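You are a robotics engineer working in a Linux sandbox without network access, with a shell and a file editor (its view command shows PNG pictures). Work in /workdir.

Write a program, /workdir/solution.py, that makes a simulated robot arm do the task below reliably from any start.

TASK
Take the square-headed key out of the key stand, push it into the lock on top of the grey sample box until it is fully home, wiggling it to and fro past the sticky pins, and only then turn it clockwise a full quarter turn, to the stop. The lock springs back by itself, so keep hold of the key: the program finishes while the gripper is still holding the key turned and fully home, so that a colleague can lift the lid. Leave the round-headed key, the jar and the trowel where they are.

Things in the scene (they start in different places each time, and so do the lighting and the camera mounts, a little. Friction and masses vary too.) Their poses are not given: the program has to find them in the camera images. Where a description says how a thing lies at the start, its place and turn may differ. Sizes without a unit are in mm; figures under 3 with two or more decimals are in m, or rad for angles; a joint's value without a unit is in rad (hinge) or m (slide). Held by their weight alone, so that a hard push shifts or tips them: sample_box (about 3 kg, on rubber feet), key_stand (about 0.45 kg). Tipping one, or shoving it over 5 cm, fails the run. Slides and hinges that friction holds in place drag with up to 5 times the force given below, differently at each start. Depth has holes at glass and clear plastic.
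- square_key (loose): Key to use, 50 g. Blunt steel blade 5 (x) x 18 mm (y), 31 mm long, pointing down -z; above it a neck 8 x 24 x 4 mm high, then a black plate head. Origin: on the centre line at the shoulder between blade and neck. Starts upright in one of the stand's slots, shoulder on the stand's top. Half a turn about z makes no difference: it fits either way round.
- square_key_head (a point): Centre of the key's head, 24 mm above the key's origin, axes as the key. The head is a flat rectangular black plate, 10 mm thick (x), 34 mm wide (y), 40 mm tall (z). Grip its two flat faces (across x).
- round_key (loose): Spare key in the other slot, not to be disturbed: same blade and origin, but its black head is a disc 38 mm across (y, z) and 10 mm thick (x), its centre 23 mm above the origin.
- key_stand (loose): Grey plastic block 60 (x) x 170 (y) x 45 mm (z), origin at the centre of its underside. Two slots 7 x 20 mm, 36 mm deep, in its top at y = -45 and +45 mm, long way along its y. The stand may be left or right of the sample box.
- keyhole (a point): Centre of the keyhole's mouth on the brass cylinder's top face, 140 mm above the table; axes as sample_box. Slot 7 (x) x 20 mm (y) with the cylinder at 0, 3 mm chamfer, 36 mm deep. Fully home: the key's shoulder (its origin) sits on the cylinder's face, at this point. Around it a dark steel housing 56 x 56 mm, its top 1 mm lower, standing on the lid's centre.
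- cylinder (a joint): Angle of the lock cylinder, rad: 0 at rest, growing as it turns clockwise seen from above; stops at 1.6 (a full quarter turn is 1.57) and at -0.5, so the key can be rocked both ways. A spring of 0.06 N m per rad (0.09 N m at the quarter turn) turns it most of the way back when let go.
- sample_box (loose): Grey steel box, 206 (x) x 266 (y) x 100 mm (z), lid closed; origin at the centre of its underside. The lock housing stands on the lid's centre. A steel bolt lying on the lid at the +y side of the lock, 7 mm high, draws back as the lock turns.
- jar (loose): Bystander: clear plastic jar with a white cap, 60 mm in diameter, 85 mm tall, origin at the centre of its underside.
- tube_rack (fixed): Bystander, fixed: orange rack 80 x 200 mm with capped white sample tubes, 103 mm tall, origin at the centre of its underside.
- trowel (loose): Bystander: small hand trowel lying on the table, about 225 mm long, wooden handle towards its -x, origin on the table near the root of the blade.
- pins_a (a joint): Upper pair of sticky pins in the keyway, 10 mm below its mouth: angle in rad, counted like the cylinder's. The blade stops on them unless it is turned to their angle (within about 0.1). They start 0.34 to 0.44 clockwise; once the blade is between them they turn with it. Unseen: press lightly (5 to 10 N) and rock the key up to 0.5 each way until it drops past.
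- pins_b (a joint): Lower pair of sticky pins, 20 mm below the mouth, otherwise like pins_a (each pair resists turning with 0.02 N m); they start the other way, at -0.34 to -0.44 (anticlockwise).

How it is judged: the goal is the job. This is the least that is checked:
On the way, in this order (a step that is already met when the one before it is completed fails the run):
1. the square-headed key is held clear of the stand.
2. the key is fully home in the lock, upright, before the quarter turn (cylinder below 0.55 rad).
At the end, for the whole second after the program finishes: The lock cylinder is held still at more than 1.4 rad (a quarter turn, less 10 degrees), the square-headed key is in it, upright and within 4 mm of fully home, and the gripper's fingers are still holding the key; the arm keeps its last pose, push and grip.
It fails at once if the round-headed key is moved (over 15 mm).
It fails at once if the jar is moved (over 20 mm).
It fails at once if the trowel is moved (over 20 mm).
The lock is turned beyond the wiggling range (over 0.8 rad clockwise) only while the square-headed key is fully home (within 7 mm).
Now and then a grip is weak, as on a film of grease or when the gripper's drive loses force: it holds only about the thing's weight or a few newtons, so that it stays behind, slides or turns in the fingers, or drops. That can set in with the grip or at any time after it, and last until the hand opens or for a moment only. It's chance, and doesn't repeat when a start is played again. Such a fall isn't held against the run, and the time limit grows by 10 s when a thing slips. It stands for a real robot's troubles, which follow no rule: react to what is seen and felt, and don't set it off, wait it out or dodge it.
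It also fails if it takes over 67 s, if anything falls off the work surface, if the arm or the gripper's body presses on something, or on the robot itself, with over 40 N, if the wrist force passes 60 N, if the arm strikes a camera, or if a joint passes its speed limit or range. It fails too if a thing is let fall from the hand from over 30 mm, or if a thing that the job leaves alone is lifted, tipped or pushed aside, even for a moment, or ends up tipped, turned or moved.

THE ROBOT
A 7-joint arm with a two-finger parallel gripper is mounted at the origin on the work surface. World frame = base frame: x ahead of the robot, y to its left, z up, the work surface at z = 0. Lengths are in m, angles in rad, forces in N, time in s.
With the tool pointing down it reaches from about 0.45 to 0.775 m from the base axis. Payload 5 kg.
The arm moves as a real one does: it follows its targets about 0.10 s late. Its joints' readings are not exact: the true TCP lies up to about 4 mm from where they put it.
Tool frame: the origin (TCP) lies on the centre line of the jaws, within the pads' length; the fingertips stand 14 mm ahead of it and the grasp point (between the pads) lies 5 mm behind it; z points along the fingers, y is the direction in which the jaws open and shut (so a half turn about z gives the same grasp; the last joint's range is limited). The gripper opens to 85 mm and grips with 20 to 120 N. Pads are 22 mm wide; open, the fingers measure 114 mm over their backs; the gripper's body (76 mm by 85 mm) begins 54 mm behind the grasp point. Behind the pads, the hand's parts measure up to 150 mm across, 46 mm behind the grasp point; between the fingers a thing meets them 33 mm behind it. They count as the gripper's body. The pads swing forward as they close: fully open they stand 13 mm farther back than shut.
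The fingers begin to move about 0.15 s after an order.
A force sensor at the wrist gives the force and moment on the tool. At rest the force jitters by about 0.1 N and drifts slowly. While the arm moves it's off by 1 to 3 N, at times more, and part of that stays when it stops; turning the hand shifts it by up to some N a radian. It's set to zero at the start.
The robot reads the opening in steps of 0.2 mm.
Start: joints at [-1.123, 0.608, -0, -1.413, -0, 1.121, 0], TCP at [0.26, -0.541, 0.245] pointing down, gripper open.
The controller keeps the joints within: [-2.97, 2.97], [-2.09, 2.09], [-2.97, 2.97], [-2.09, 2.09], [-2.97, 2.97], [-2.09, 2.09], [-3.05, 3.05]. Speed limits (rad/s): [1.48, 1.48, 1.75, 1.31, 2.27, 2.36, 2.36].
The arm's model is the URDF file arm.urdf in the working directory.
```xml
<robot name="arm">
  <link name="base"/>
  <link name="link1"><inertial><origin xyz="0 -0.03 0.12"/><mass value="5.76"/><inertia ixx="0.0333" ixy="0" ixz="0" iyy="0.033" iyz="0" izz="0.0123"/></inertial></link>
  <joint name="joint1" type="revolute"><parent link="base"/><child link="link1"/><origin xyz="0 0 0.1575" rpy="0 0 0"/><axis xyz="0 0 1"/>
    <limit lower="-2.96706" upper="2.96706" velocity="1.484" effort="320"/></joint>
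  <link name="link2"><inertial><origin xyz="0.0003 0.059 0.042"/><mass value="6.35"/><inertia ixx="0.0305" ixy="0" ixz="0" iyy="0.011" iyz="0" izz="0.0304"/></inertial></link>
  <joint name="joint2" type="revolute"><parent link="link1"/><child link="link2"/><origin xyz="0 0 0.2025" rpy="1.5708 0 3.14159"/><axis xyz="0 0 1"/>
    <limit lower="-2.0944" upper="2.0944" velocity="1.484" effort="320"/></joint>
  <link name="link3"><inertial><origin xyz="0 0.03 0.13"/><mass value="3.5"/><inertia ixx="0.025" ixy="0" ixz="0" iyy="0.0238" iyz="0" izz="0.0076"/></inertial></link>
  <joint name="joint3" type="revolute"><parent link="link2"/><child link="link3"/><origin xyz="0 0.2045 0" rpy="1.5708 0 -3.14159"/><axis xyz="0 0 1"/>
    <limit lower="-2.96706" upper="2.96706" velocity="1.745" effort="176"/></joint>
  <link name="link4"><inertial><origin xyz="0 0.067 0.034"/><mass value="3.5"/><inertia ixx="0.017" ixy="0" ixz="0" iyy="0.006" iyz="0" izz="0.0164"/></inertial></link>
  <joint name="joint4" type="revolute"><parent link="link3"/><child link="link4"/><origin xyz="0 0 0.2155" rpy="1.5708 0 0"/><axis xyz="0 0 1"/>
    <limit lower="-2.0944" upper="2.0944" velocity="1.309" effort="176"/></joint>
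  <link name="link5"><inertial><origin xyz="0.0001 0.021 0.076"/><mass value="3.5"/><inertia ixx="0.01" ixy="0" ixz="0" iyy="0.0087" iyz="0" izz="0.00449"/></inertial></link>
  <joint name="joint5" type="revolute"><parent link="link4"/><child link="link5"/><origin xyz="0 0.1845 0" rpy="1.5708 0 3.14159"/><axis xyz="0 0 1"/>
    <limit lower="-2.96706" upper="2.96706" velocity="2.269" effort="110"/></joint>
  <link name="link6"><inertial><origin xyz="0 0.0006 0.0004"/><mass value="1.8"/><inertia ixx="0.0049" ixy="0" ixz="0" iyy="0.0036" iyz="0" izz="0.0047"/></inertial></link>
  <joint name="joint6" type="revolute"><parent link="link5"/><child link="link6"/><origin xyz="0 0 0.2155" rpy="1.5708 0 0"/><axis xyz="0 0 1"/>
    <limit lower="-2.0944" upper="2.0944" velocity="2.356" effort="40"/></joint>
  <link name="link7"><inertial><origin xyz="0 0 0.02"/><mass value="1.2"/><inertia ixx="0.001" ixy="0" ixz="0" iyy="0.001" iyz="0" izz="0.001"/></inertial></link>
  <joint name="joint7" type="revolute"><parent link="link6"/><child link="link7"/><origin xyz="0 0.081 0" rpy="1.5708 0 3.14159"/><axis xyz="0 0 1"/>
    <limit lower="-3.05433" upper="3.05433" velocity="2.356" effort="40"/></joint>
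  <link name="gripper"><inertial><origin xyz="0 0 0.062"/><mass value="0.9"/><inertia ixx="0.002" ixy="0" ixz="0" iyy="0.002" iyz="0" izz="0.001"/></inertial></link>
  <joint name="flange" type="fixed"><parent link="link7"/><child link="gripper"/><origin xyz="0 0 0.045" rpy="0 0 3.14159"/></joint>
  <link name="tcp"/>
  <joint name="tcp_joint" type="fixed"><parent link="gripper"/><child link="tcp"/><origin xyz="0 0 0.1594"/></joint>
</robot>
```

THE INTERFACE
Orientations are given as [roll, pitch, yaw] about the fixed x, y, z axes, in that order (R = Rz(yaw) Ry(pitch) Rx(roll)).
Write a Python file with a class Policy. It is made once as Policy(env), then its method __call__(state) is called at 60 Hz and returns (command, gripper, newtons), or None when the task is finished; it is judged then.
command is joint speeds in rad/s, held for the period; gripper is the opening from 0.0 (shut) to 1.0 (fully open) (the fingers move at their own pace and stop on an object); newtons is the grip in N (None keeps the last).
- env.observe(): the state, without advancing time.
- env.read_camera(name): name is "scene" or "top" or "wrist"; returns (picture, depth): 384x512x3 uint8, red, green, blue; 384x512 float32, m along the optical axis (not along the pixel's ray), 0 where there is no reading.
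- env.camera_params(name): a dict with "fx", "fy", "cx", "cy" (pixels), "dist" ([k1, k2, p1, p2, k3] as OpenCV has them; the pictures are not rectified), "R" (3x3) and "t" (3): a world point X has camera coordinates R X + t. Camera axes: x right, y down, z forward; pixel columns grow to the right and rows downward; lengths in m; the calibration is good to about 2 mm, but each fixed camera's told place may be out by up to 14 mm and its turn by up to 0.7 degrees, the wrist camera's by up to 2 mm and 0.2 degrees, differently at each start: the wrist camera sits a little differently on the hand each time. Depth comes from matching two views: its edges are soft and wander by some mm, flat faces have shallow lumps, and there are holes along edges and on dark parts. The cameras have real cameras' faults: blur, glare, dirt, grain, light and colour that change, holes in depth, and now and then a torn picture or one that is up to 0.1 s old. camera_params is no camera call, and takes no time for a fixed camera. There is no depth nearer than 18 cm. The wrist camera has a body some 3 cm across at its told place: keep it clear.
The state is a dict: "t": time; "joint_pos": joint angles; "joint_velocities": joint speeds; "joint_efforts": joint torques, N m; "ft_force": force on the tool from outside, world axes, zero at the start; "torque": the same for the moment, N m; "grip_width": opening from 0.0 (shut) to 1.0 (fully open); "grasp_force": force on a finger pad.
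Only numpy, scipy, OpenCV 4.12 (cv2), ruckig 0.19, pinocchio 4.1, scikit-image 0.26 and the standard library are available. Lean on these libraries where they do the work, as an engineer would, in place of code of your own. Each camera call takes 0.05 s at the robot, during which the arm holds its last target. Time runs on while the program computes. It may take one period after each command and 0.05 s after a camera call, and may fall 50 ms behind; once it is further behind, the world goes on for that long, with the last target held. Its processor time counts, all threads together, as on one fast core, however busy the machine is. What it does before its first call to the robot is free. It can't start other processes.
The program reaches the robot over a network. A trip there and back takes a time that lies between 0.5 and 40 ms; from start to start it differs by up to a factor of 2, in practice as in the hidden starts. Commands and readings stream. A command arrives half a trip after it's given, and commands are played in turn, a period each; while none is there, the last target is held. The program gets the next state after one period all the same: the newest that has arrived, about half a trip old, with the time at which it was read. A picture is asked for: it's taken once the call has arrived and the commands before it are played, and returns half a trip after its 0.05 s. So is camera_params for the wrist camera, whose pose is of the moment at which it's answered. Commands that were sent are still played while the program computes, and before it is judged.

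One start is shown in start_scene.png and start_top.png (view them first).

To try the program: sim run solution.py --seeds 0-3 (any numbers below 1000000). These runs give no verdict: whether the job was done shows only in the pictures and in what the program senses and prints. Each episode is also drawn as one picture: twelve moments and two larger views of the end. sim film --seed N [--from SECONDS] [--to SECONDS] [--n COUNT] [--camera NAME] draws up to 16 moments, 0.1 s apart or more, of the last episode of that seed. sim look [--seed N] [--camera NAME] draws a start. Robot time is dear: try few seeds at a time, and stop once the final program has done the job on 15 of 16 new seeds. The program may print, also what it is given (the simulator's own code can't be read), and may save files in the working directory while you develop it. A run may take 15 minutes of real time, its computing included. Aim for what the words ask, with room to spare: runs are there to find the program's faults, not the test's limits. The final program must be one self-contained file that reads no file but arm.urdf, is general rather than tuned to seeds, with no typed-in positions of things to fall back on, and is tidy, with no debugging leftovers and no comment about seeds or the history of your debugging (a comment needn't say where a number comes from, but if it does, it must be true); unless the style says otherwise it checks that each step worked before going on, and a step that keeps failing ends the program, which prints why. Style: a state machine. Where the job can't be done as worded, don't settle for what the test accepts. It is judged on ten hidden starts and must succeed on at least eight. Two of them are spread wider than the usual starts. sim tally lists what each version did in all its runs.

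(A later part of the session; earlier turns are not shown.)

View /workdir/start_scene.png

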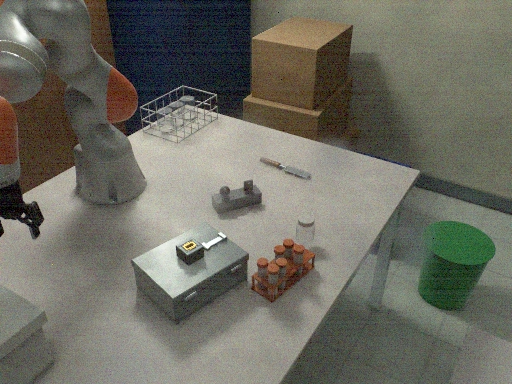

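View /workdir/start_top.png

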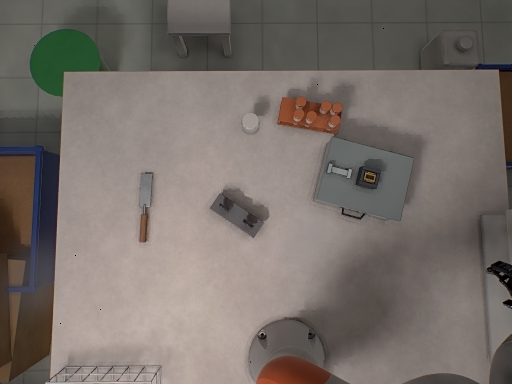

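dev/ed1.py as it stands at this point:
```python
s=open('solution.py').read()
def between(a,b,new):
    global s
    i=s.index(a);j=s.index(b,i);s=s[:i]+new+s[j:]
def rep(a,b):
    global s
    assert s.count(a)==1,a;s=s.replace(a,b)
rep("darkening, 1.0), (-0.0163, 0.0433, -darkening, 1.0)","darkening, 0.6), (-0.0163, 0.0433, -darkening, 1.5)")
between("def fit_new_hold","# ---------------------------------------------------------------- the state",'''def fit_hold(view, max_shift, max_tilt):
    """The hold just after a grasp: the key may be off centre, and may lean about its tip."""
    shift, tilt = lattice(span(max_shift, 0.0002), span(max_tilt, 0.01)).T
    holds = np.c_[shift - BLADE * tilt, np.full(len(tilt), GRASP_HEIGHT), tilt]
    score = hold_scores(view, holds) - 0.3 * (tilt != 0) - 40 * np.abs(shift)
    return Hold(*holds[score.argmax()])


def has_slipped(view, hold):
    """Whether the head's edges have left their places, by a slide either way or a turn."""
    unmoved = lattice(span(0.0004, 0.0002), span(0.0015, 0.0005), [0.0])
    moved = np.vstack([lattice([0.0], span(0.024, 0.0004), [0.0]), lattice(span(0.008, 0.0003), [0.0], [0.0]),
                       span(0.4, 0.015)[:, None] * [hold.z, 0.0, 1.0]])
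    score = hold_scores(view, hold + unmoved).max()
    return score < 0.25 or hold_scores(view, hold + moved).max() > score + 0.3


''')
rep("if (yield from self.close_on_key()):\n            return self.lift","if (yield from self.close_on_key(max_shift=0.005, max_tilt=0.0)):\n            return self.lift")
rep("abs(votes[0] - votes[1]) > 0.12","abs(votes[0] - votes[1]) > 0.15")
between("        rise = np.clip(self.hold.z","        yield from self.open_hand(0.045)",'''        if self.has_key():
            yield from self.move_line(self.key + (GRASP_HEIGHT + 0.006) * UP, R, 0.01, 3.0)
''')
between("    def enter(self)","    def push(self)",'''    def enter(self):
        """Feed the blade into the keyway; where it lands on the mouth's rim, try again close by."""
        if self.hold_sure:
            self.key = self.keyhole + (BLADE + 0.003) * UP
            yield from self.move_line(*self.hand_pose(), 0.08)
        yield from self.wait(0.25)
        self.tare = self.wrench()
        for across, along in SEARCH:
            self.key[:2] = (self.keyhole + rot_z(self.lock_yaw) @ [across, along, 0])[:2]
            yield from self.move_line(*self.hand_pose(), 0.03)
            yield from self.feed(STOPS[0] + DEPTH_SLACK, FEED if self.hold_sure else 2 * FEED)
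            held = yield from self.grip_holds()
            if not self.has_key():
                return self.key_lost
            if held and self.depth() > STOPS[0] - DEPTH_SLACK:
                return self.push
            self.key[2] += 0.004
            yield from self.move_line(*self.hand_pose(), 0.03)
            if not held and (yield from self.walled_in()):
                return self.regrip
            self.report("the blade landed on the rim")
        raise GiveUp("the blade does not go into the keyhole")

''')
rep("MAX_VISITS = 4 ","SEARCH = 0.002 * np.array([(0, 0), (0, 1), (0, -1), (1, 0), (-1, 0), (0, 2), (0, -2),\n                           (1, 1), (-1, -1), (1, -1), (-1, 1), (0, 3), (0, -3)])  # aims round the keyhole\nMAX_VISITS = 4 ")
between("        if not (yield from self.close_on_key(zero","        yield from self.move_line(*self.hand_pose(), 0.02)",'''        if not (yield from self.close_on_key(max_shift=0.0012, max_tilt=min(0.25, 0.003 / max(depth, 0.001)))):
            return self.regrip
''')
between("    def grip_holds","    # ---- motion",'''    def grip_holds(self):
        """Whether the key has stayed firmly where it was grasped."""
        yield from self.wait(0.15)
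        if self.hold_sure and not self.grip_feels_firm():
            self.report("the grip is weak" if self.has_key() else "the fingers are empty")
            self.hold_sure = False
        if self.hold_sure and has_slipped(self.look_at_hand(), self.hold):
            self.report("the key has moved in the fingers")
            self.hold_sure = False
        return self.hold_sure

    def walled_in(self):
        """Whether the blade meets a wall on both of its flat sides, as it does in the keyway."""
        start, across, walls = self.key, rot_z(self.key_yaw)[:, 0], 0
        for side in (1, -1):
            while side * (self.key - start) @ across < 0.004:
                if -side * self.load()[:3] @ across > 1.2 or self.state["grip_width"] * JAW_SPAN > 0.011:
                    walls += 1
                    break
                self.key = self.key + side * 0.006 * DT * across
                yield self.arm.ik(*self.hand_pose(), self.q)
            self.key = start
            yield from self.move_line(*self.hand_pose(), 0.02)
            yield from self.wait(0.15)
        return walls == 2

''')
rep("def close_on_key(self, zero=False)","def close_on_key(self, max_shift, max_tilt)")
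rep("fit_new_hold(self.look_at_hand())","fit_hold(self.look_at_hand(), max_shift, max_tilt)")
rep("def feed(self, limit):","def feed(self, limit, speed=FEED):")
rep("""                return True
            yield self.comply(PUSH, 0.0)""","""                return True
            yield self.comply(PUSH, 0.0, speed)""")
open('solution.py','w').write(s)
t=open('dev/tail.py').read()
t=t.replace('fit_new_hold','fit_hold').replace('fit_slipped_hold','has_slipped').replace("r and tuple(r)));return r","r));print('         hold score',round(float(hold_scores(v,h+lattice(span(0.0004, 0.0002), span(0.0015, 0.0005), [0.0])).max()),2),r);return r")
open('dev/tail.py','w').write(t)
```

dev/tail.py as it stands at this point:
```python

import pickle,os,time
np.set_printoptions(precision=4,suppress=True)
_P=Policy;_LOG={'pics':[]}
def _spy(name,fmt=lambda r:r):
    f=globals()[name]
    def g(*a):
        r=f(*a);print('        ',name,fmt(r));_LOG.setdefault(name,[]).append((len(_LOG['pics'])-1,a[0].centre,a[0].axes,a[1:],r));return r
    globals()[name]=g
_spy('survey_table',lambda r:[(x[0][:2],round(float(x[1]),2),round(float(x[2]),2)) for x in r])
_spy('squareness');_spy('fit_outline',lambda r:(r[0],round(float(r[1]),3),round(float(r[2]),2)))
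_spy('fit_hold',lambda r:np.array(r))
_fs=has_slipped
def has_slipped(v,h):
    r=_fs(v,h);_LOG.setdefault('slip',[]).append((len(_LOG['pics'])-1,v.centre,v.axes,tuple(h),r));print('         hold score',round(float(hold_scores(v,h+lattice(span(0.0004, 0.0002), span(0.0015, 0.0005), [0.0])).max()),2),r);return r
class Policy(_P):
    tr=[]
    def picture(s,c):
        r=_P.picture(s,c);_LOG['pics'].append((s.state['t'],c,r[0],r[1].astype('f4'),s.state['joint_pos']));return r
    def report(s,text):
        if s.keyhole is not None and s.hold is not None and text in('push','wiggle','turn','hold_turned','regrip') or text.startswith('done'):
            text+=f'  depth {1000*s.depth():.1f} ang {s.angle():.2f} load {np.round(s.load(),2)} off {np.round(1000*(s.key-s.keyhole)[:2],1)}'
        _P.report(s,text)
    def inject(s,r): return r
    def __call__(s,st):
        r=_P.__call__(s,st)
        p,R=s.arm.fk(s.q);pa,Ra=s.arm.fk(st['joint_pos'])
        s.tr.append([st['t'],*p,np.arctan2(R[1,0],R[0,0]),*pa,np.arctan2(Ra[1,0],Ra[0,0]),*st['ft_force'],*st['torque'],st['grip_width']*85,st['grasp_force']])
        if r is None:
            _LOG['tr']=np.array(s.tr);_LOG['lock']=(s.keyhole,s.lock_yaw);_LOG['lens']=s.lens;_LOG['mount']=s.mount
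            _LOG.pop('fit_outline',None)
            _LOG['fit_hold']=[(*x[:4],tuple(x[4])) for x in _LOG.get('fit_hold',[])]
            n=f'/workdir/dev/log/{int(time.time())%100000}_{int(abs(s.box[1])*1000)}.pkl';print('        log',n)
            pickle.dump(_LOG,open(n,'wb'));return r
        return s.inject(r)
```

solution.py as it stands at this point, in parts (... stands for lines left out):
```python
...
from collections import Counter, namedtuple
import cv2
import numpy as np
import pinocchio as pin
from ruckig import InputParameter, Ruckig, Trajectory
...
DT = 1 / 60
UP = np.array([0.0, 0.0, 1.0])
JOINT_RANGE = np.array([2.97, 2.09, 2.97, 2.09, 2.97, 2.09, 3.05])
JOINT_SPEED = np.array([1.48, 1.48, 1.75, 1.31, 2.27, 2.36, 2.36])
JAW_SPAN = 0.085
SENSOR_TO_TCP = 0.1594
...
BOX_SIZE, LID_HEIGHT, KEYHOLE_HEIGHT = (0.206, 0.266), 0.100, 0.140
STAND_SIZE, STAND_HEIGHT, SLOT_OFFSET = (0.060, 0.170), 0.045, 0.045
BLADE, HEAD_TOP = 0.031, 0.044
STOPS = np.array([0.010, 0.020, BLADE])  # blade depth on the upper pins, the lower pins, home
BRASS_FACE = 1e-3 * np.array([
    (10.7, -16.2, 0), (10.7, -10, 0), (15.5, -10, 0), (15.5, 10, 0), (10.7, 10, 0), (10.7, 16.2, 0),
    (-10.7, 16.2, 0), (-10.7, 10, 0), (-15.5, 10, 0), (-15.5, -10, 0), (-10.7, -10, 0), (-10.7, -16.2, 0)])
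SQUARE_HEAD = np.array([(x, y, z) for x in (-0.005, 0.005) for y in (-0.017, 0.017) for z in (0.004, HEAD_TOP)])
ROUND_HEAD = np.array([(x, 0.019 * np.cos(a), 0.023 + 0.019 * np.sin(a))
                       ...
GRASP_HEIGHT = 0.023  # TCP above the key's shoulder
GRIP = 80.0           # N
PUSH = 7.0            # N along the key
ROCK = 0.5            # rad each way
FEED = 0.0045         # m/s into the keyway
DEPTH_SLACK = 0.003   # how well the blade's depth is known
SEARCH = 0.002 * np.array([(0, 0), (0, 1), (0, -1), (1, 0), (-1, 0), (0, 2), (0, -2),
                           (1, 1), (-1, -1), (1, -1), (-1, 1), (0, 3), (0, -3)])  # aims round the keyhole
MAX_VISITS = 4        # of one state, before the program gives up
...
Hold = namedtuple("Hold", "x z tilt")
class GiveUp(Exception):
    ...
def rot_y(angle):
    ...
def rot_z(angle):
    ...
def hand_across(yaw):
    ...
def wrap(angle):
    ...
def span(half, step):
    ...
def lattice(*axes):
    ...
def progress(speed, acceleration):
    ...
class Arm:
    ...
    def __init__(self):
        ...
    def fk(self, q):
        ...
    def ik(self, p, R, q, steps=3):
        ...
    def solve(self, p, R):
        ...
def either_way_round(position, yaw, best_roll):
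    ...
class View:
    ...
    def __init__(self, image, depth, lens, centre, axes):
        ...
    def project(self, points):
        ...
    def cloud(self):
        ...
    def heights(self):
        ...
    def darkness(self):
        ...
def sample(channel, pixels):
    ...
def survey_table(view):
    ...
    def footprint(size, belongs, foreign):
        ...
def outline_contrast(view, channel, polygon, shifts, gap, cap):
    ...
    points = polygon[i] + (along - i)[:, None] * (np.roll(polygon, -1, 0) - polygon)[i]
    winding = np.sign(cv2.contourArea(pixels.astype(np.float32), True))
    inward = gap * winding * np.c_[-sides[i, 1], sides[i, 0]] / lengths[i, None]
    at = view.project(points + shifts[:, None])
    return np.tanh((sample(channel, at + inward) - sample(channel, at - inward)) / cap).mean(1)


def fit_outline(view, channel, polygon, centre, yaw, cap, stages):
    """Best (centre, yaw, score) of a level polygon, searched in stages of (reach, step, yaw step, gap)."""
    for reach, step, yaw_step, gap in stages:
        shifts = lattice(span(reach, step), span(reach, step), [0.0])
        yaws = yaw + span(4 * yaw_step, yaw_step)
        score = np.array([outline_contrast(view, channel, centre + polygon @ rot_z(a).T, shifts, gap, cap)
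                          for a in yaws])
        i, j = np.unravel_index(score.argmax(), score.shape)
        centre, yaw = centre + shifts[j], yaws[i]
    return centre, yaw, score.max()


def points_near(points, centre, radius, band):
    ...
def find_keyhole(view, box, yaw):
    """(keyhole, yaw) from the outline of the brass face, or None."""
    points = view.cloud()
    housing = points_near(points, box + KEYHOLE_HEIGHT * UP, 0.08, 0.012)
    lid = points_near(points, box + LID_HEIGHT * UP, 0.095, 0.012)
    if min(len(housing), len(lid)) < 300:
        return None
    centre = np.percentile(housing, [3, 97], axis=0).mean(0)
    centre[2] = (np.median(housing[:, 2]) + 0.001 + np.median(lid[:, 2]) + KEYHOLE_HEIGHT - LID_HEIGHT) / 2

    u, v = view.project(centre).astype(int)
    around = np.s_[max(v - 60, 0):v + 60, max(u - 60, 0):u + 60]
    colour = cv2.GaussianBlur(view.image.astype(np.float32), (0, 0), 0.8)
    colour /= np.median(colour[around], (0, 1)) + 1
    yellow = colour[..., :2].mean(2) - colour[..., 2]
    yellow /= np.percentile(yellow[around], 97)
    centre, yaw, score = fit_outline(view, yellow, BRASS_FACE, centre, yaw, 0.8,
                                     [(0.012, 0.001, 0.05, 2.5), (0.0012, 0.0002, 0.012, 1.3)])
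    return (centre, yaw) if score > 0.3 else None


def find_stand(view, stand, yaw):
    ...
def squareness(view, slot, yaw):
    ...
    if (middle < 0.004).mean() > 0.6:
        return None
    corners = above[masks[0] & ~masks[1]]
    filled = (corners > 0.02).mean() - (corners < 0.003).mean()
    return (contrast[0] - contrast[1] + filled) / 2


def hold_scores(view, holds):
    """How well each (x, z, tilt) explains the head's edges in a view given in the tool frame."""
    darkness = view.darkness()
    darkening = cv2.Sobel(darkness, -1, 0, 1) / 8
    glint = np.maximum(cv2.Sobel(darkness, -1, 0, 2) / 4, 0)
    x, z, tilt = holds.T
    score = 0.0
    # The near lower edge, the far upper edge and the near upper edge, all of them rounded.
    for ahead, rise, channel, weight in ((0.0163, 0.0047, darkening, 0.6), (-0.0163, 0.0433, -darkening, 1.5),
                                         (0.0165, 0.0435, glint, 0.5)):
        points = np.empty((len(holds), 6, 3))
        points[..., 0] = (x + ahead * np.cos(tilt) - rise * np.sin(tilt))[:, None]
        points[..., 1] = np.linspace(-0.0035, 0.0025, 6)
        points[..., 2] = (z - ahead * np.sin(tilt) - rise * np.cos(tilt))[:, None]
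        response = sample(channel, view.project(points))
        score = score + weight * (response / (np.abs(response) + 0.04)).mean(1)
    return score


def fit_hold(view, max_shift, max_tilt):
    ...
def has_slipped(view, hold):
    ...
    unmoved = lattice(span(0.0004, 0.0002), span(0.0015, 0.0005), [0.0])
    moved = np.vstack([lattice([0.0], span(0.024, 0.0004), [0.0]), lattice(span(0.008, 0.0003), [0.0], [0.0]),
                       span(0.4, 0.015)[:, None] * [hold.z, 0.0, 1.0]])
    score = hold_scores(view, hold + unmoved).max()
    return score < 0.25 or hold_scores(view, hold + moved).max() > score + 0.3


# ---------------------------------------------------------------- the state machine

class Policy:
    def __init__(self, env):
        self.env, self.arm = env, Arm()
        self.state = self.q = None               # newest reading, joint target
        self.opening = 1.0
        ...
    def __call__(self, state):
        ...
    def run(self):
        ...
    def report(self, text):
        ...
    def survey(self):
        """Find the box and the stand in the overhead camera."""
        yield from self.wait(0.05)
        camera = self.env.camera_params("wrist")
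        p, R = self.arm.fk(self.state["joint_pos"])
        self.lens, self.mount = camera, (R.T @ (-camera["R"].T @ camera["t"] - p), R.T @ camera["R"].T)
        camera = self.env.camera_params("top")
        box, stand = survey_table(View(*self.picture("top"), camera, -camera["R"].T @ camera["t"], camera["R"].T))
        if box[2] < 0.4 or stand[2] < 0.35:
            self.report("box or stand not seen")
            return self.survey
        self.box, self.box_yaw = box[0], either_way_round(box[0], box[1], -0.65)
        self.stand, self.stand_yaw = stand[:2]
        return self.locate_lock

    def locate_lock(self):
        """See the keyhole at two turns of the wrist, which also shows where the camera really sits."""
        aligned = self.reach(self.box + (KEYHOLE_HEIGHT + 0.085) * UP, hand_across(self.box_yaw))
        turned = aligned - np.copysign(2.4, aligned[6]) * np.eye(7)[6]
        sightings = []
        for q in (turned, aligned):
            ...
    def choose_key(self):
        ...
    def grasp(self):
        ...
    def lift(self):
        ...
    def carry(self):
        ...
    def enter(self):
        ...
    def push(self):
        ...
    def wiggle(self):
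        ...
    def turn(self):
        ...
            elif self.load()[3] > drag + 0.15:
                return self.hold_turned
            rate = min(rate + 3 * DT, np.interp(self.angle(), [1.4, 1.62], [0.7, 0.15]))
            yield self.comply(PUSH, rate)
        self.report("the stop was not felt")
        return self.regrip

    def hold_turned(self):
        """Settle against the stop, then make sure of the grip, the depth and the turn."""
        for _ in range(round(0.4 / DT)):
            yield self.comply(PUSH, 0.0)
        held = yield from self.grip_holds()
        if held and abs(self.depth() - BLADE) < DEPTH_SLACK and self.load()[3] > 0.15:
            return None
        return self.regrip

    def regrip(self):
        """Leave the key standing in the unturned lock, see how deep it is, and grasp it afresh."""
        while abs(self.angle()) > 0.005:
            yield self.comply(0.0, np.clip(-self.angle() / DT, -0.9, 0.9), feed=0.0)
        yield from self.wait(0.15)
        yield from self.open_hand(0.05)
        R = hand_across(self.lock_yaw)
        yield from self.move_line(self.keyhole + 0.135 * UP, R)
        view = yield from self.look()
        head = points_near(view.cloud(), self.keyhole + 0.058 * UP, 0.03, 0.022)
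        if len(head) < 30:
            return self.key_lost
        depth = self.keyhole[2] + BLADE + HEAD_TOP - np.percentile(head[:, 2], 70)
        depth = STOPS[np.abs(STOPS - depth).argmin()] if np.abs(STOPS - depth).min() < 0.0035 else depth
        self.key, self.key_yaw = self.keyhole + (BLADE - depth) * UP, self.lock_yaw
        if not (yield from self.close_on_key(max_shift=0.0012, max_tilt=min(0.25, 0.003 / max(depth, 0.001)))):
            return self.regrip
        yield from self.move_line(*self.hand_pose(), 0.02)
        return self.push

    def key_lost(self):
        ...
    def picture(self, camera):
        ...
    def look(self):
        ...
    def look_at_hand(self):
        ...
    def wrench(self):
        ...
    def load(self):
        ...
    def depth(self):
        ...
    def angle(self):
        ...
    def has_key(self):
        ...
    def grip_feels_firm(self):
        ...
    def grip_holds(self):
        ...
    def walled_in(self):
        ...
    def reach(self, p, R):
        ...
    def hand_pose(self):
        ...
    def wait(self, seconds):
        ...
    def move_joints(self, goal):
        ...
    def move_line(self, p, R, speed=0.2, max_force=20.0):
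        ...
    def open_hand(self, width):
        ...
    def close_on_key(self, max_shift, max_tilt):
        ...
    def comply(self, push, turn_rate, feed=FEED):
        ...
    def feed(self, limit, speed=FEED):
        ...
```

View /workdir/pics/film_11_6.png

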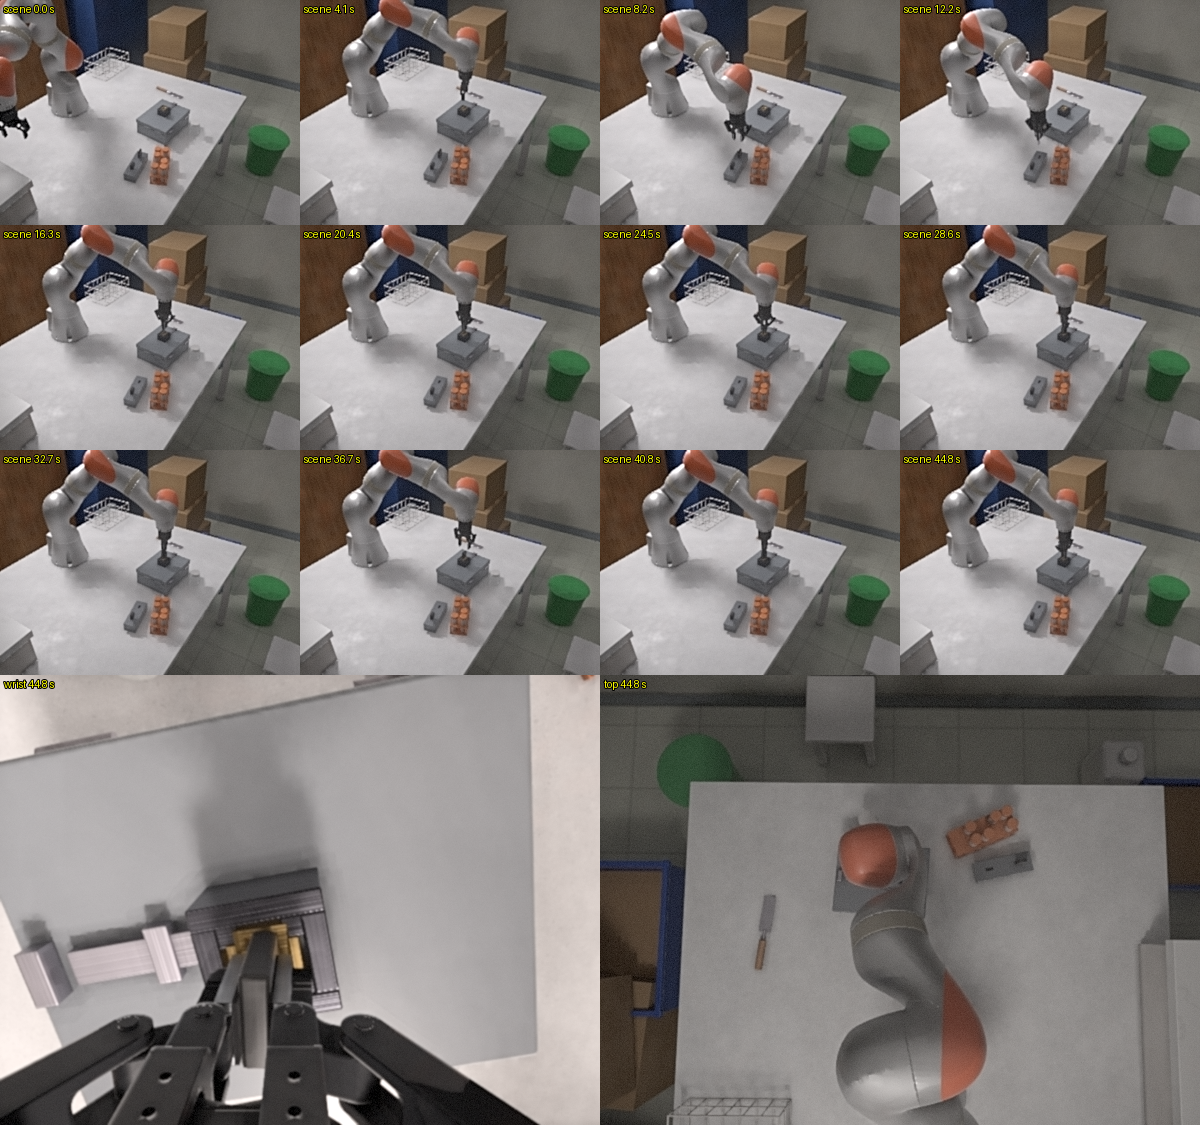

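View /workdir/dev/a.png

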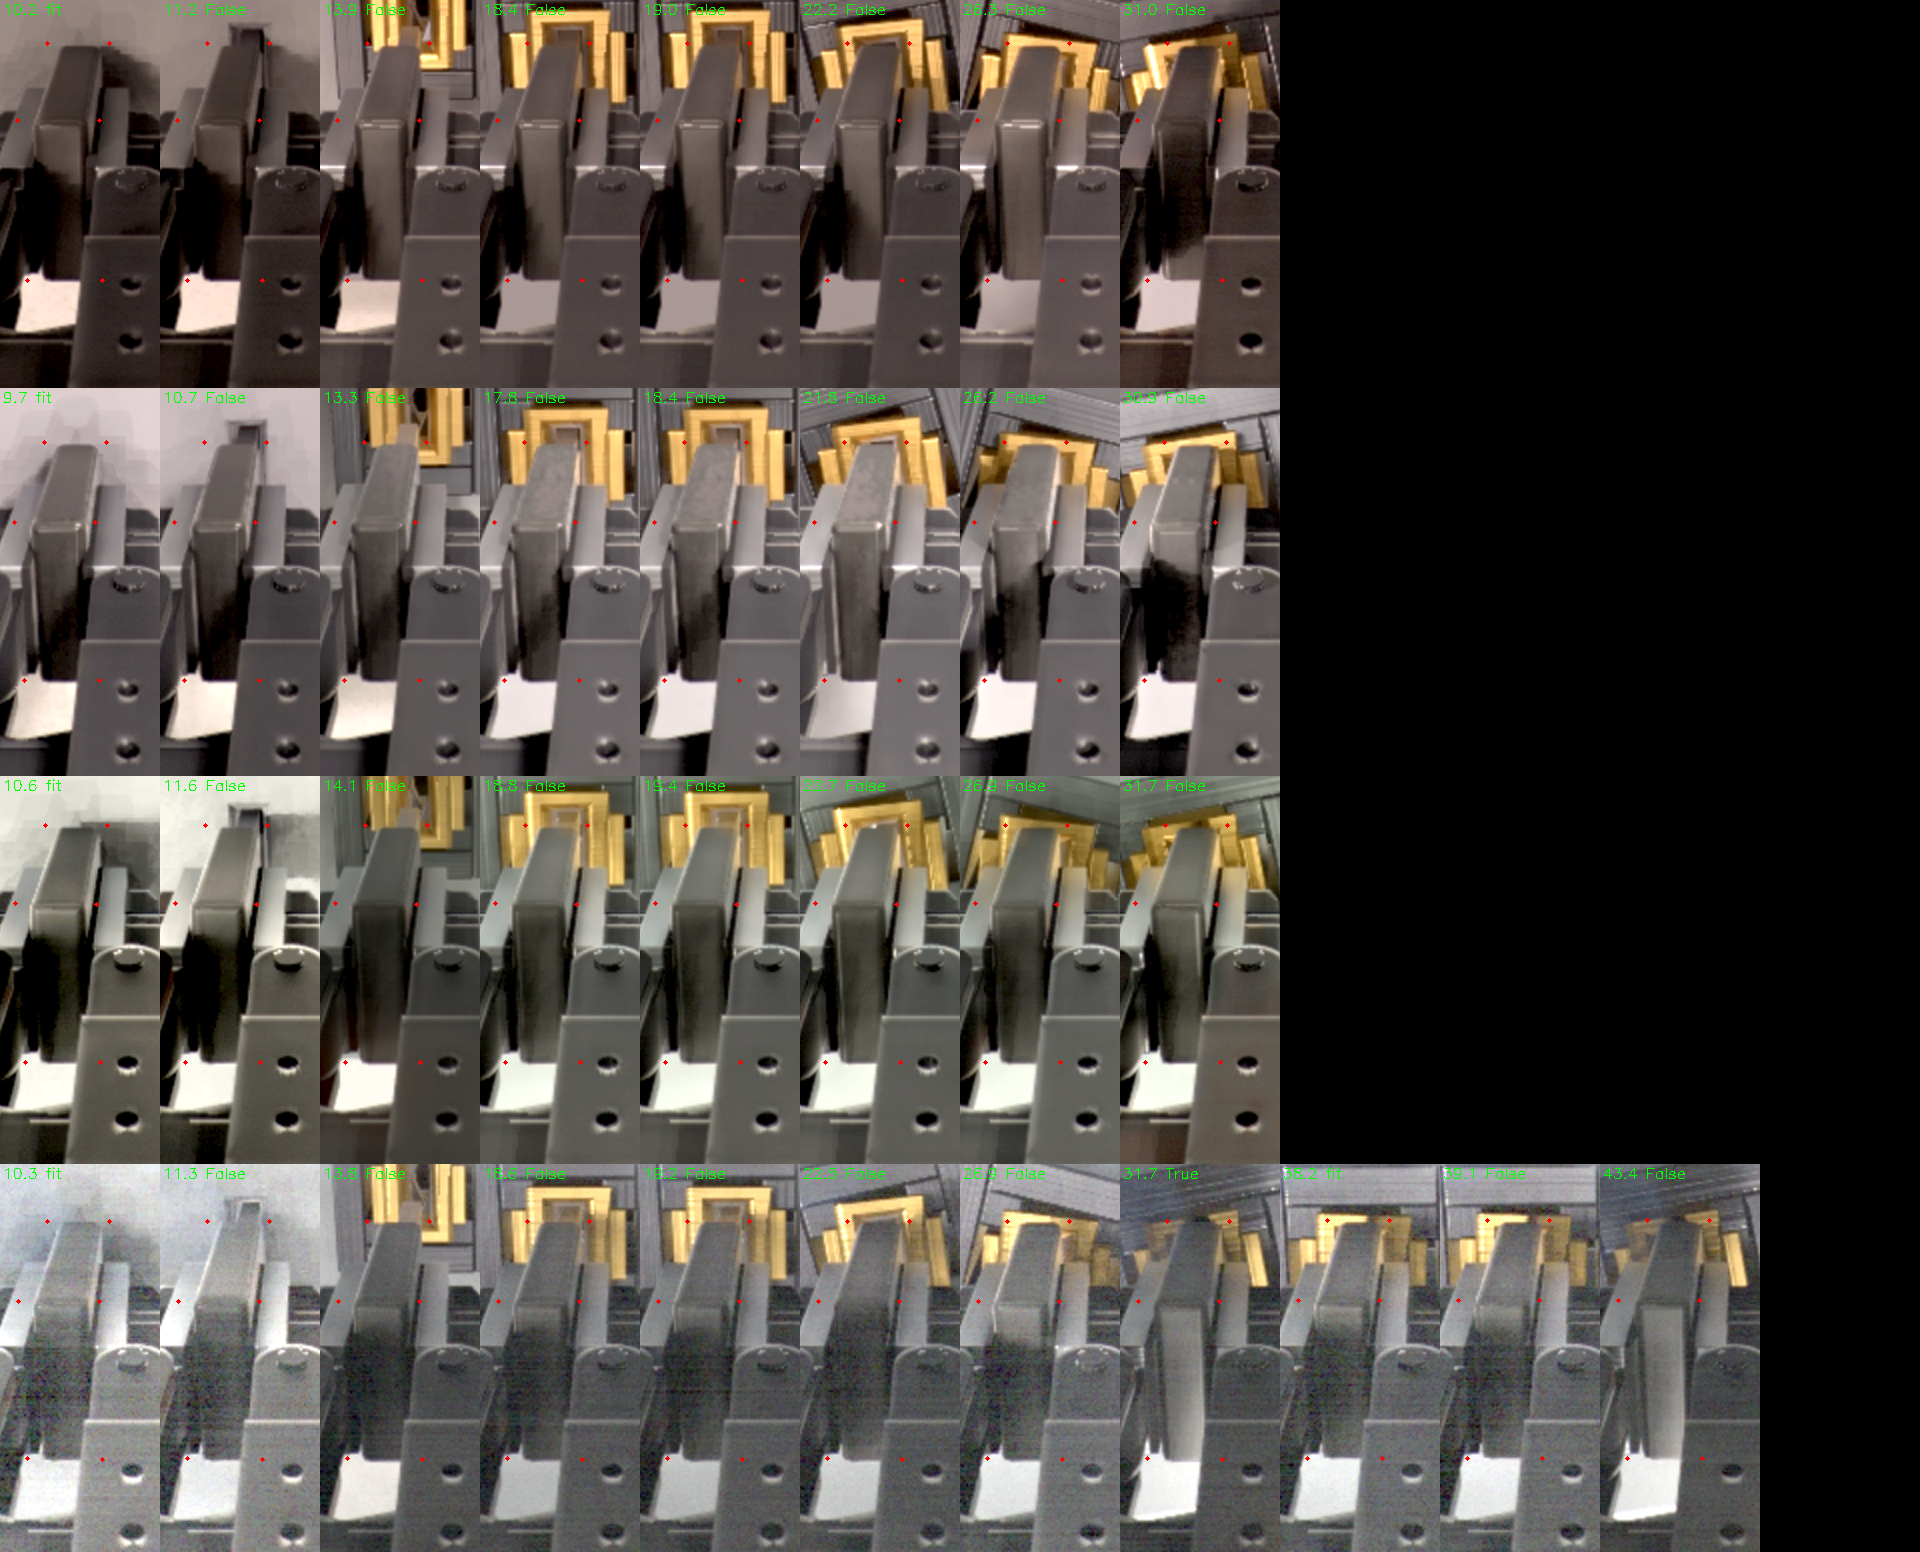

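```bash
cd /workdir; cat > dev/t5.py <<'E'
import sys;sys.path.insert(0,'.')
from solution import *
import pickle,glob
np.set_printoptions(precision=2,suppress=True)
for f in sorted(glob.glob('dev/log/*.pkl')):
    d=pickle.load(open(f,'rb'));print(f)
    i,c,ax,_,h=d['fit_hold'][0];v=View(*d['pics'][i][2:4],d['lens'],c,ax)
    H=lattice(span(.005,.0001),.023+span(.004,.0002),[0.]);print('  1dof',np.array(h)*1e3,'2dof',H[hold_scores(v,H).argmax()]*1e3)
    for i,c,ax,h,r in d['slip']:
        v=View(*d['pics'][i][2:4],d['lens'],c,ax);g=-cv2.Sobel(v.darkness(),-1,0,1)/8
        zs=span(.018,.0005);P=np.zeros((len(zs),6,3));P[...,0]=h[0]-.0163;P[...,1]=np.linspace(-.0035,.0025,6);P[...,2]=h[1]-.0433+zs[:,None]
        e=np.median(sample(g,v.project(P)),1)
        print('    ',r,'at',round(e[abs(zs)<.0016].max(),3),'elsewhere',round(e[abs(zs)>.003].max(),3),zs[e.argmax()])
E
python dev/t5.py
```

```text
dev/log/25078_204.pkl
  1dof [ 2. 23.  0.] 2dof [-0.3 25.8  0. ]
     False at 0.703 elsewhere 0.303 0.0005
     False at 0.484 elsewhere 0.091 0.0005
     False at 0.406 elsewhere 0.091 0.0005
     False at 0.409 elsewhere 0.09 0.0005
     False at 0.406 elsewhere 0.101 0.0005
     False at 0.266 elsewhere 0.106 0.0005
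     False at 0.273 elsewhere 0.244 0.0005
dev/log/25078_295.pkl
  1dof [ 0.8 23.   0. ] 2dof [ 0.8 23.2  0. ]
     False at 0.686 elsewhere 0.027 0.0
     False at 0.516 elsewhere 0.053 0.0
     False at 0.493 elsewhere 0.042 0.0
     False at 0.495 elsewhere 0.051 0.0
     False at 0.427 elsewhere 0.043 0.0
     False at 0.467 elsewhere 0.04 0.0
     False at 0.525 elsewhere 0.106 0.0
dev/log/25079_100.pkl
  1dof [ 1.6 23.   0. ] 2dof [ 0.9 24.2  0. ]
     False at 0.435 elsewhere 0.319 0.0005
     False at 0.498 elsewhere 0.184 0.0
     False at 0.391 elsewhere 0.2 0.0
     False at 0.393 elsewhere 0.201 0.0
     False at 0.395 elsewhere 0.202 0.0
     False at 0.395 elsewhere 0.2 0.0
     False at 0.441 elsewhere 0.29 0.0
dev/log/25091_130.pkl
  1dof [ 0.4 23.   0. ] 2dof [-0.1 23.8  0. ]
     False at 0.315 elsewhere 0.219 0.0
     False at 0.427 elsewhere 0.174 0.0
     False at 0.318 elsewhere 0.168 0.0
     False at 0.311 elsewhere 0.189 0.0
     False at 0.252 elsewhere 0.159 0.0
     False at 0.338 elsewhere 0.163 0.0
     True at 0.192 elsewhere 0.16 -0.0005
     False at 0.343 elsewhere 0.146 0.0005
     False at 0.198 elsewhere 0.1 0.0
```

```bash
cd /workdir; cat > dev/t6.py <<'E'
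import sys;sys.path.insert(0,'.')
from solution import *
import pickle,glob
for f,stop in zip(sorted(glob.glob('dev/log/*.pkl')),(31.0,31.2,32.2,32.4)):
    d=pickle.load(open(f,'rb'))
    i,c,ax,_,h=d['fit_hold'][0];v=View(*d['pics'][i][2:4],d['lens'],c,ax);g=cv2.Sobel(v.darkness(),-1,0,1)/8
    xs=span(.005,.00005);o=[]
    for a,r,s in((.0163,.0047,1),(-.0163,.0433,-1)):
        P=np.zeros((len(xs),6,3));P[...,0]=xs[:,None]+a;P[...,1]=np.linspace(-.0035,.0025,6);P[...,2]=.023-r
        e=s*sample(g,v.project(P)).mean(1);o+=[round(xs[e.argmax()]*1e3,2),round(float(e.max()),2)]
    print(f,o,stop,d['mount'][0])
E
python dev/t6.py
```

```text
dev/log/25078_204.pkl [np.float64(1.35), 0.31, np.float64(2.5), 0.67] 31.0 [ 0.07209394  0.01431258 -0.12883233]
dev/log/25078_295.pkl [np.float64(0.4), 0.24, np.float64(0.85), 0.61] 31.2 [ 0.07353843  0.01493066 -0.12882286]
dev/log/25079_100.pkl [np.float64(1.3), 0.26, np.float64(1.7), 0.4] 32.2 [ 0.07302553  0.01476804 -0.12883072]
dev/log/25091_130.pkl [np.float64(0.55), 0.1, np.float64(0.55), 0.3] 32.4 [ 0.07371294  0.01438037 -0.12883864]
```

```bash
cd /workdir; cat > dev/ed.py <<'E'
s=open('solution.py').read()
def between(a,b,new):
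    global s
    i=s.index(a);j=s.index(b,i);s=s[:i]+new+s[j:]
def rep(a,b):
    global s
    assert s.count(a)==1,a;s=s.replace(a,b)
def save(): open('solution.py','w').write(s)
E
cat > dev/ed2.py <<'E'
exec(open('dev/ed.py').read())
between("def hold_scores","# ---------------------------------------------------------------- the state",'''def head_edges(view, holds):
    """For each (x, z, tilt), the contrast at the two ends of the held head's outline: its near
    lower edge and its far upper edge, both rounded. The view is in the tool frame."""
    darkening = cv2.Sobel(view.darkness(), -1, 0, 1) / 8
    x, z, tilt = holds.T
    contrast = []
    for ahead, rise, sign in ((0.0161, 0.0048, 1), (-0.0161, 0.0432, -1)):
        points = np.empty((len(holds), 7, 3))
        points[..., 0] = (x + ahead * np.cos(tilt) - rise * np.sin(tilt))[:, None]
        points[..., 1] = np.linspace(-0.0035, 0.0025, 7)
        points[..., 2] = (z - ahead * np.sin(tilt) - rise * np.cos(tilt))[:, None]
        contrast.append(sign * np.median(sample(darkening, view.project(points)), 1))
    return contrast


def fit_hold(view, max_shift, max_tilt):
    """The hold just after a grasp: the key may be off centre, and may lean about its tip."""
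    shift, tilt = lattice(span(max_shift, 0.0002), span(max_tilt, 0.01)).T
    holds = np.c_[shift - BLADE * tilt, np.full(len(tilt), GRASP_HEIGHT), tilt]
    near, far = head_edges(view, holds)
    score = 0.6 * np.tanh(near / 0.3) + np.tanh(far / 0.3) - 0.2 * (tilt != 0) - 20 * np.abs(shift)
    return Hold(*holds[score.argmax()])


def has_slipped(view, hold):
    """Whether the head's far upper edge, which any slide or turn moves, has left its place."""
    slides = span(0.016, 0.0005)
    _, far = head_edges(view, hold + lattice([0.0], slides, [0.0]))
    return far[np.abs(slides) < 0.0017].max() < max(0.05, 0.55 * far.max())


''')
between("    def hold_turned","    def regrip",'''    def hold_turned(self):
        """Settle against the stop, and feel that the grip, the push and the torque all last."""
        home = self.depth()
        for _ in range(round(0.6 / DT)):
            yield self.comply(PUSH, 0.0)
        _, _, push, torque = self.load()
        if self.grip_feels_firm() and self.depth() < home + 0.0007 and push > PUSH / 2 and torque > 0.15:
            return None
        self.report("the grip gave way")
        return self.regrip

''')
save()
t=open('dev/tail.py').read()
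t=t.replace("print('         hold score',round(float(hold_scores(v,h+lattice(span(0.0004, 0.0002), span(0.0015, 0.0005), [0.0])).max()),2),r);","")
t=t.replace("_spy('squareness');","_spy('squareness',lambda r:r and round(r,2));")
open('dev/tail.py','w').write(t)
E
python dev/ed2.py; cat solution.py dev/tail.py > dev/dbg.py; sim run dev/dbg.py --seeds 10-17 > dev/out.txt; grep -v -e 'fit_outline' -e 'survey' -e ' locate_lock' -e 'drawn' dev/out.txt | cut -c1-150
```

```text
seed 10: ran (34.57 s, 0.53 s of it while the program computed)
  peaks (forces smoothed over 0.04 s; joint_speed as a share of its limit): {'wrist_N': 9.97, 'joint_speed': 0.7}
  printed:
      5.5 s  choose_key
             squareness 0.14
             squareness -0.37
      8.9 s  grasp
             fit_hold [0.0008 0.023  0.    ]
     11.0 s  lift
     11.9 s  carry
     14.8 s  enter
     19.2 s  push  depth 9.9 ang 0.00 load [-0.79 -0.19  7.12  0.  ] off [-0.1 -0. ]
     19.8 s  wiggle  depth 9.9 ang 0.00 load [-0.47 -0.2   7.    0.  ] off [-0.2 -0. ]
     21.0 s  push  depth 11.9 ang 0.26 load [0.56 0.23 0.89 0.  ] off [ 0.1 -0.1]
     23.2 s  wiggle  depth 19.7 ang 0.26 load [-0.38  0.09  7.01 -0.03] off [-0. -0.]
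     25.8 s  push  depth 21.8 ang -0.45 load [ 0.8   0.05  1.35 -0.05] off [-0. -0.]
     28.2 s  turn  depth 30.7 ang -0.45 load [-0.1  -0.06  6.82 -0.06] off [-0.1 -0.1]
     32.7 s  hold_turned  depth 30.7 ang 1.76 load [ 0.03 -0.66  6.99  0.45] off [ 0.  -0.1]
     33.3 s  done: the key is held home and turned to the stop  depth 30.7 ang 1.76 load [ 0.18 -0.67  7.01  0.58] off [ 0.  -0.2]
            log /workdir/dev/log/25196_180.pkl
seed 11: ran (33.65 s, 0.53 s of it while the program computed)
  peaks (forces smoothed over 0.04 s; joint_speed as a share of its limit): {'wrist_N': 12.08, 'joint_speed': 0.7}
  printed:
      5.5 s  choose_key
             squareness 0.12
             squareness -0.3
      9.2 s  grasp
             fit_hold [0.    0.023 0.   ]
     11.2 s  lift
     12.2 s  carry
     14.9 s  enter
     19.4 s  push  depth 10.5 ang 0.00 load [-0.74 -0.24  7.17 -0.  ] off [-0.1 -0. ]
     20.0 s  wiggle  depth 10.5 ang 0.00 load [-0.5  -0.19  6.96 -0.  ] off [-0.1 -0. ]
     21.1 s  push  depth 12.5 ang 0.20 load [ 0.66 -0.09  0.72 -0.03] off [ 0.1 -0.1]
     23.3 s  wiggle  depth 20.2 ang 0.20 load [-0.29 -0.14  6.6  -0.06] off [ 0.1 -0.2]
     25.1 s  push  depth 22.3 ang -0.28 load [ 0.54  0.18  1.77 -0.09] off [ 0.1 -0.2]
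     27.5 s  turn  depth 31.1 ang -0.28 load [ 0.1   0.06  5.71 -0.1 ] off [ 0. -0.]
     31.8 s  hold_turned  depth 31.1 ang 1.77 load [ 0.05 -0.66  7.11  0.39] off [ 0.3 -0.5]
     32.4 s  done: the key is held home and turned to the stop  depth 31.1 ang 1.77 load [ 0.08 -0.47  6.88  0.52] off [ 0.3 -0.5]
            log /workdir/dev/log/25197_130.pkl
seed 12: ran (37.47 s, 0.53 s of it while the program computed)
  peaks (forces smoothed over 0.04 s; joint_speed as a share of its limit): {'wrist_N': 9.18, 'joint_speed': 0.7}
  printed:
      4.6 s  choose_key
             squareness -0.23
             squareness 0.18
      7.8 s  grasp
             fit_hold [0.0002 0.023  0.    ]
      9.8 s  lift
     10.8 s  carry
     13.5 s  enter
     18.0 s  push  depth 10.5 ang 0.00 load [-0.66  0.42  6.98  0.  ] off [-0.1  0.1]
     18.6 s  wiggle  depth 10.5 ang 0.00 load [-0.48  0.31  7.    0.  ] off [-0.1  0.1]
     19.6 s  push  depth 12.5 ang 0.21 load [ 0.64  0.02  1.   -0.01] off [0. 0.]
     21.9 s  wiggle  depth 20.2 ang 0.21 load [-0.06  0.46  6.84 -0.04] off [-0.1  0.1]
     23.6 s  push  depth 22.3 ang -0.25 load [ 0.58  0.02  1.95 -0.06] off [-0.   0.1]
     26.0 s  the key has moved in the fingers
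     26.0 s  regrip  depth 31.2 ang -0.25 load [-0.15  0.27  6.64 -0.06] off [-0.1  0.2]
             fit_hold [-0.0002  0.023   0.    ]
     31.1 s  push  depth 31.0 ang 0.00 load [-0.66 -0.55  2.83  0.05] off [0. 0.]
     31.7 s  turn  depth 31.2 ang 0.00 load [-0.75 -0.32  6.76  0.05] off [-0.2 -0.1]
     35.6 s  hold_turned  depth 31.2 ang 1.77 load [0.08 0.47 6.94 0.38] off [-0.4  0.1]
     36.2 s  done: the key is held home and turned to the stop  depth 31.2 ang 1.77 load [0.02 0.43 6.89 0.5 ] off [-0.4  0.1]
            log /workdir/dev/log/25202_290.pkl
seed 13: ran (32.82 s, 0.54 s of it while the program computed)
  peaks (forces smoothed over 0.04 s; joint_speed as a share of its limit): {'wrist_N': 9.84, 'joint_speed': 0.7}
  printed:
      4.8 s  choose_key
             squareness -0.39
             squareness 0.14
      8.3 s  grasp
             fit_hold [0.0006 0.023  0.    ]
     10.3 s  lift
     11.3 s  carry
     14.1 s  enter
     18.6 s  push  depth 10.6 ang 0.00 load [-0.76  0.35  6.91  0.  ] off [-0.1  0. ]
     19.2 s  wiggle  depth 10.6 ang 0.00 load [-0.5   0.26  6.86 -0.  ] off [-0.1  0.1]
     20.2 s  push  depth 12.6 ang 0.21 load [ 0.59 -0.29  0.69 -0.02] off [-0.  0.]
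     22.4 s  wiggle  depth 20.4 ang 0.21 load [-0.32 -0.01  6.9  -0.03] off [-0.1  0.1]
     24.2 s  push  depth 22.4 ang -0.29 load [ 0.55 -0.04  1.24 -0.04] off [-0.   0.1]
     26.7 s  turn  depth 31.3 ang -0.29 load [-0.2  -0.07  6.69 -0.03] off [-0.2  0.1]
     30.9 s  hold_turned  depth 31.3 ang 1.77 load [-0.16 -0.47  6.93  0.39] off [-0.2  0.1]
     31.5 s  done: the key is held home and turned to the stop  depth 31.3 ang 1.77 load [-0.13 -0.53  6.99  0.52] off [-0.2  0.1]
            log /workdir/dev/log/25195_214.pkl
seed 14: ran (35.56 s, 0.53 s of it while the program computed)
  peaks (forces smoothed over 0.04 s; joint_speed as a share of its limit): {'wrist_N': 8.43, 'joint_speed': 0.7}
  printed:
      4.9 s  choose_key
             squareness -0.21
             squareness 0.14
      7.8 s  grasp
             fit_hold [0.001 0.023 0.   ]
      9.8 s  lift
     10.8 s  carry
     13.2 s  enter
     17.7 s  push  depth 10.1 ang 0.00 load [-0.76  0.24  6.92 -0.  ] off [-0.1  0. ]
     18.3 s  wiggle  depth 10.1 ang 0.00 load [-0.53  0.14  6.87 -0.01] off [-0.2  0. ]
     19.3 s  push  depth 12.2 ang 0.18 load [ 0.01  0.33  1.2  -0.03] off [-0.1  0. ]
     21.5 s  wiggle  depth 19.9 ang 0.18 load [-0.19  0.36  6.65 -0.07] off [-0.3  0.1]
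     23.9 s  push  depth 21.9 ang -0.27 load [ 0.44  0.21  2.62 -0.11] off [-0.3  0.2]
     25.6 s  wiggle  depth 23.8 ang -0.27 load [ 0.44  0.17  2.81 -0.11] off [-0.3  0.2]
     27.2 s  push  depth 25.8 ang -0.27 load [ 0.39  0.17  2.8  -0.09] off [-0.3  0.2]
     29.5 s  turn  depth 28.6 ang -0.27 load [ 0.48  0.21  2.71 -0.1 ] off [-0.3  0.2]
     33.7 s  hold_turned  depth 30.7 ang 1.76 load [ 0.02 -0.7   7.29  0.45] off [ 0. -0.]
     34.3 s  done: the key is held home and turned to the stop  depth 30.7 ang 1.76 load [-0.03 -0.6   7.08  0.58] off [ 0.  -0.1]
            log /workdir/dev/log/25234_144.pkl
seed 15: ran (33.87 s, 0.51 s of it while the program computed)
  peaks (forces smoothed over 0.04 s; joint_speed as a share of its limit): {'wrist_N': 9.55, 'joint_speed': 0.7}
  printed:
      5.5 s  choose_key
             squareness 0.17
             squareness -0.3
      9.0 s  grasp
             fit_hold [0.002 0.023 0.   ]
     11.0 s  lift
     12.0 s  carry
     14.8 s  enter
     19.3 s  push  depth 10.1 ang 0.00 load [-0.65 -0.09  7.27 -0.  ] off [0.1 0.6]
     19.9 s  wiggle  depth 10.1 ang 0.00 load [-0.43 -0.07  7.01  0.  ] off [0.  0.6]
     21.2 s  push  depth 12.1 ang 0.26 load [ 0.36  0.62  0.76 -0.01] off [0.2 0.7]
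     23.4 s  wiggle  depth 20.0 ang 0.26 load [-0.39 -0.14  7.02 -0.01] off [0.1 0.7]
     25.3 s  push  depth 22.0 ang -0.27 load [ 0.35  0.73  1.32 -0.02] off [-0.2  0.8]
     27.8 s  turn  depth 30.9 ang -0.27 load [-0.2   0.06  6.63  0.02] off [-0.3  1.2]
     32.0 s  hold_turned  depth 30.9 ang 1.76 load [-0.23 -0.97  7.07  0.31] off [ 0.8 -0.7]
     32.6 s  done: the key is held home and turned to the stop  depth 30.9 ang 1.76 load [ 0.19 -0.6   7.    0.43] off [ 0.8 -0.8]
            log /workdir/dev/log/25231_195.pkl
seed 16: ran (33.9 s, 0.53 s of it while the program computed)
  peaks (forces smoothed over 0.04 s; joint_speed as a share of its limit): {'wrist_N': 7.63, 'joint_speed': 0.7}
  printed:
      4.6 s  choose_key
             squareness -0.47
             squareness 0.15
      7.9 s  grasp
             fit_hold [0.0008 0.023  0.    ]
      9.9 s  lift
     10.9 s  carry
     13.8 s  enter
     18.4 s  push  depth 11.3 ang 0.00 load [-0.67  0.45  6.76 -0.  ] off [-0.1  0.1]
     19.0 s  wiggle  depth 11.4 ang 0.00 load [-0.47  0.32  6.85  0.  ] off [-0.2  0.1]
     20.2 s  push  depth 13.4 ang 0.24 load [ 0.06  0.15  0.87 -0.01] off [-0.2  0.1]
     22.4 s  wiggle  depth 21.1 ang 0.24 load [-0.27  0.32  6.86 -0.05] off [-0.4  0.2]
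     24.5 s  push  depth 23.2 ang -0.33 load [ 0.51 -0.01  2.36 -0.08] off [-0.3  0.2]
     27.7 s  turn  depth 32.1 ang -0.33 load [-0.48  0.45  6.89 -0.09] off [-0.3  0.2]
     32.0 s  hold_turned  depth 32.1 ang 1.76 load [ 0.67 -0.28  7.34  0.43] off [-0.   0.5]
     32.6 s  done: the key is held home and turned to the stop  depth 32.1 ang 1.76 load [ 0.34 -0.26  7.01  0.55] off [-0.   0.5]
            log /workdir/dev/log/25232_370.pkl
seed 17: ran (34.14 s, 0.5 s of it while the program computed)
  peaks (forces smoothed over 0.04 s; joint_speed as a share of its limit): {'wrist_N': 10.22, 'joint_speed': 0.7}
  printed:
      5.6 s  choose_key
             squareness -0.19
             squareness 0.13
      9.1 s  grasp
             fit_hold [0.0012 0.023  0.    ]
     11.2 s  lift
     12.1 s  carry
     15.2 s  enter
     19.5 s  push  depth 9.8 ang 0.00 load [-0.63 -0.35  7.05  0.  ] off [-0.1 -0.1]
     20.1 s  wiggle  depth 9.8 ang 0.00 load [-0.43 -0.24  6.96  0.  ] off [-0.2 -0.1]
     21.3 s  push  depth 11.9 ang 0.28 load [0.72 0.06 0.86 0.  ] off [ 0.3 -0.2]
     23.6 s  wiggle  depth 19.6 ang 0.28 load [-0.45 -0.04  6.82 -0.02] off [ 0.2 -0.2]
     25.5 s  push  depth 21.7 ang -0.31 load [ 0.5   0.45  1.21 -0.03] off [ 0.2 -0.1]
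     28.0 s  turn  depth 30.6 ang -0.31 load [-0.23  0.18  6.52 -0.03] off [ 0.1 -0.1]
     32.2 s  hold_turned  depth 30.6 ang 1.76 load [-0.55 -0.12  6.96  0.37] off [-0.1 -0.5]
     32.8 s  done: the key is held home and turned to the stop  depth 30.6 ang 1.76 load [-0.42 -0.09  6.96  0.47] off [-0.1 -0.6]
            log /workdir/dev/log/25237_245.pkl
8 run
```

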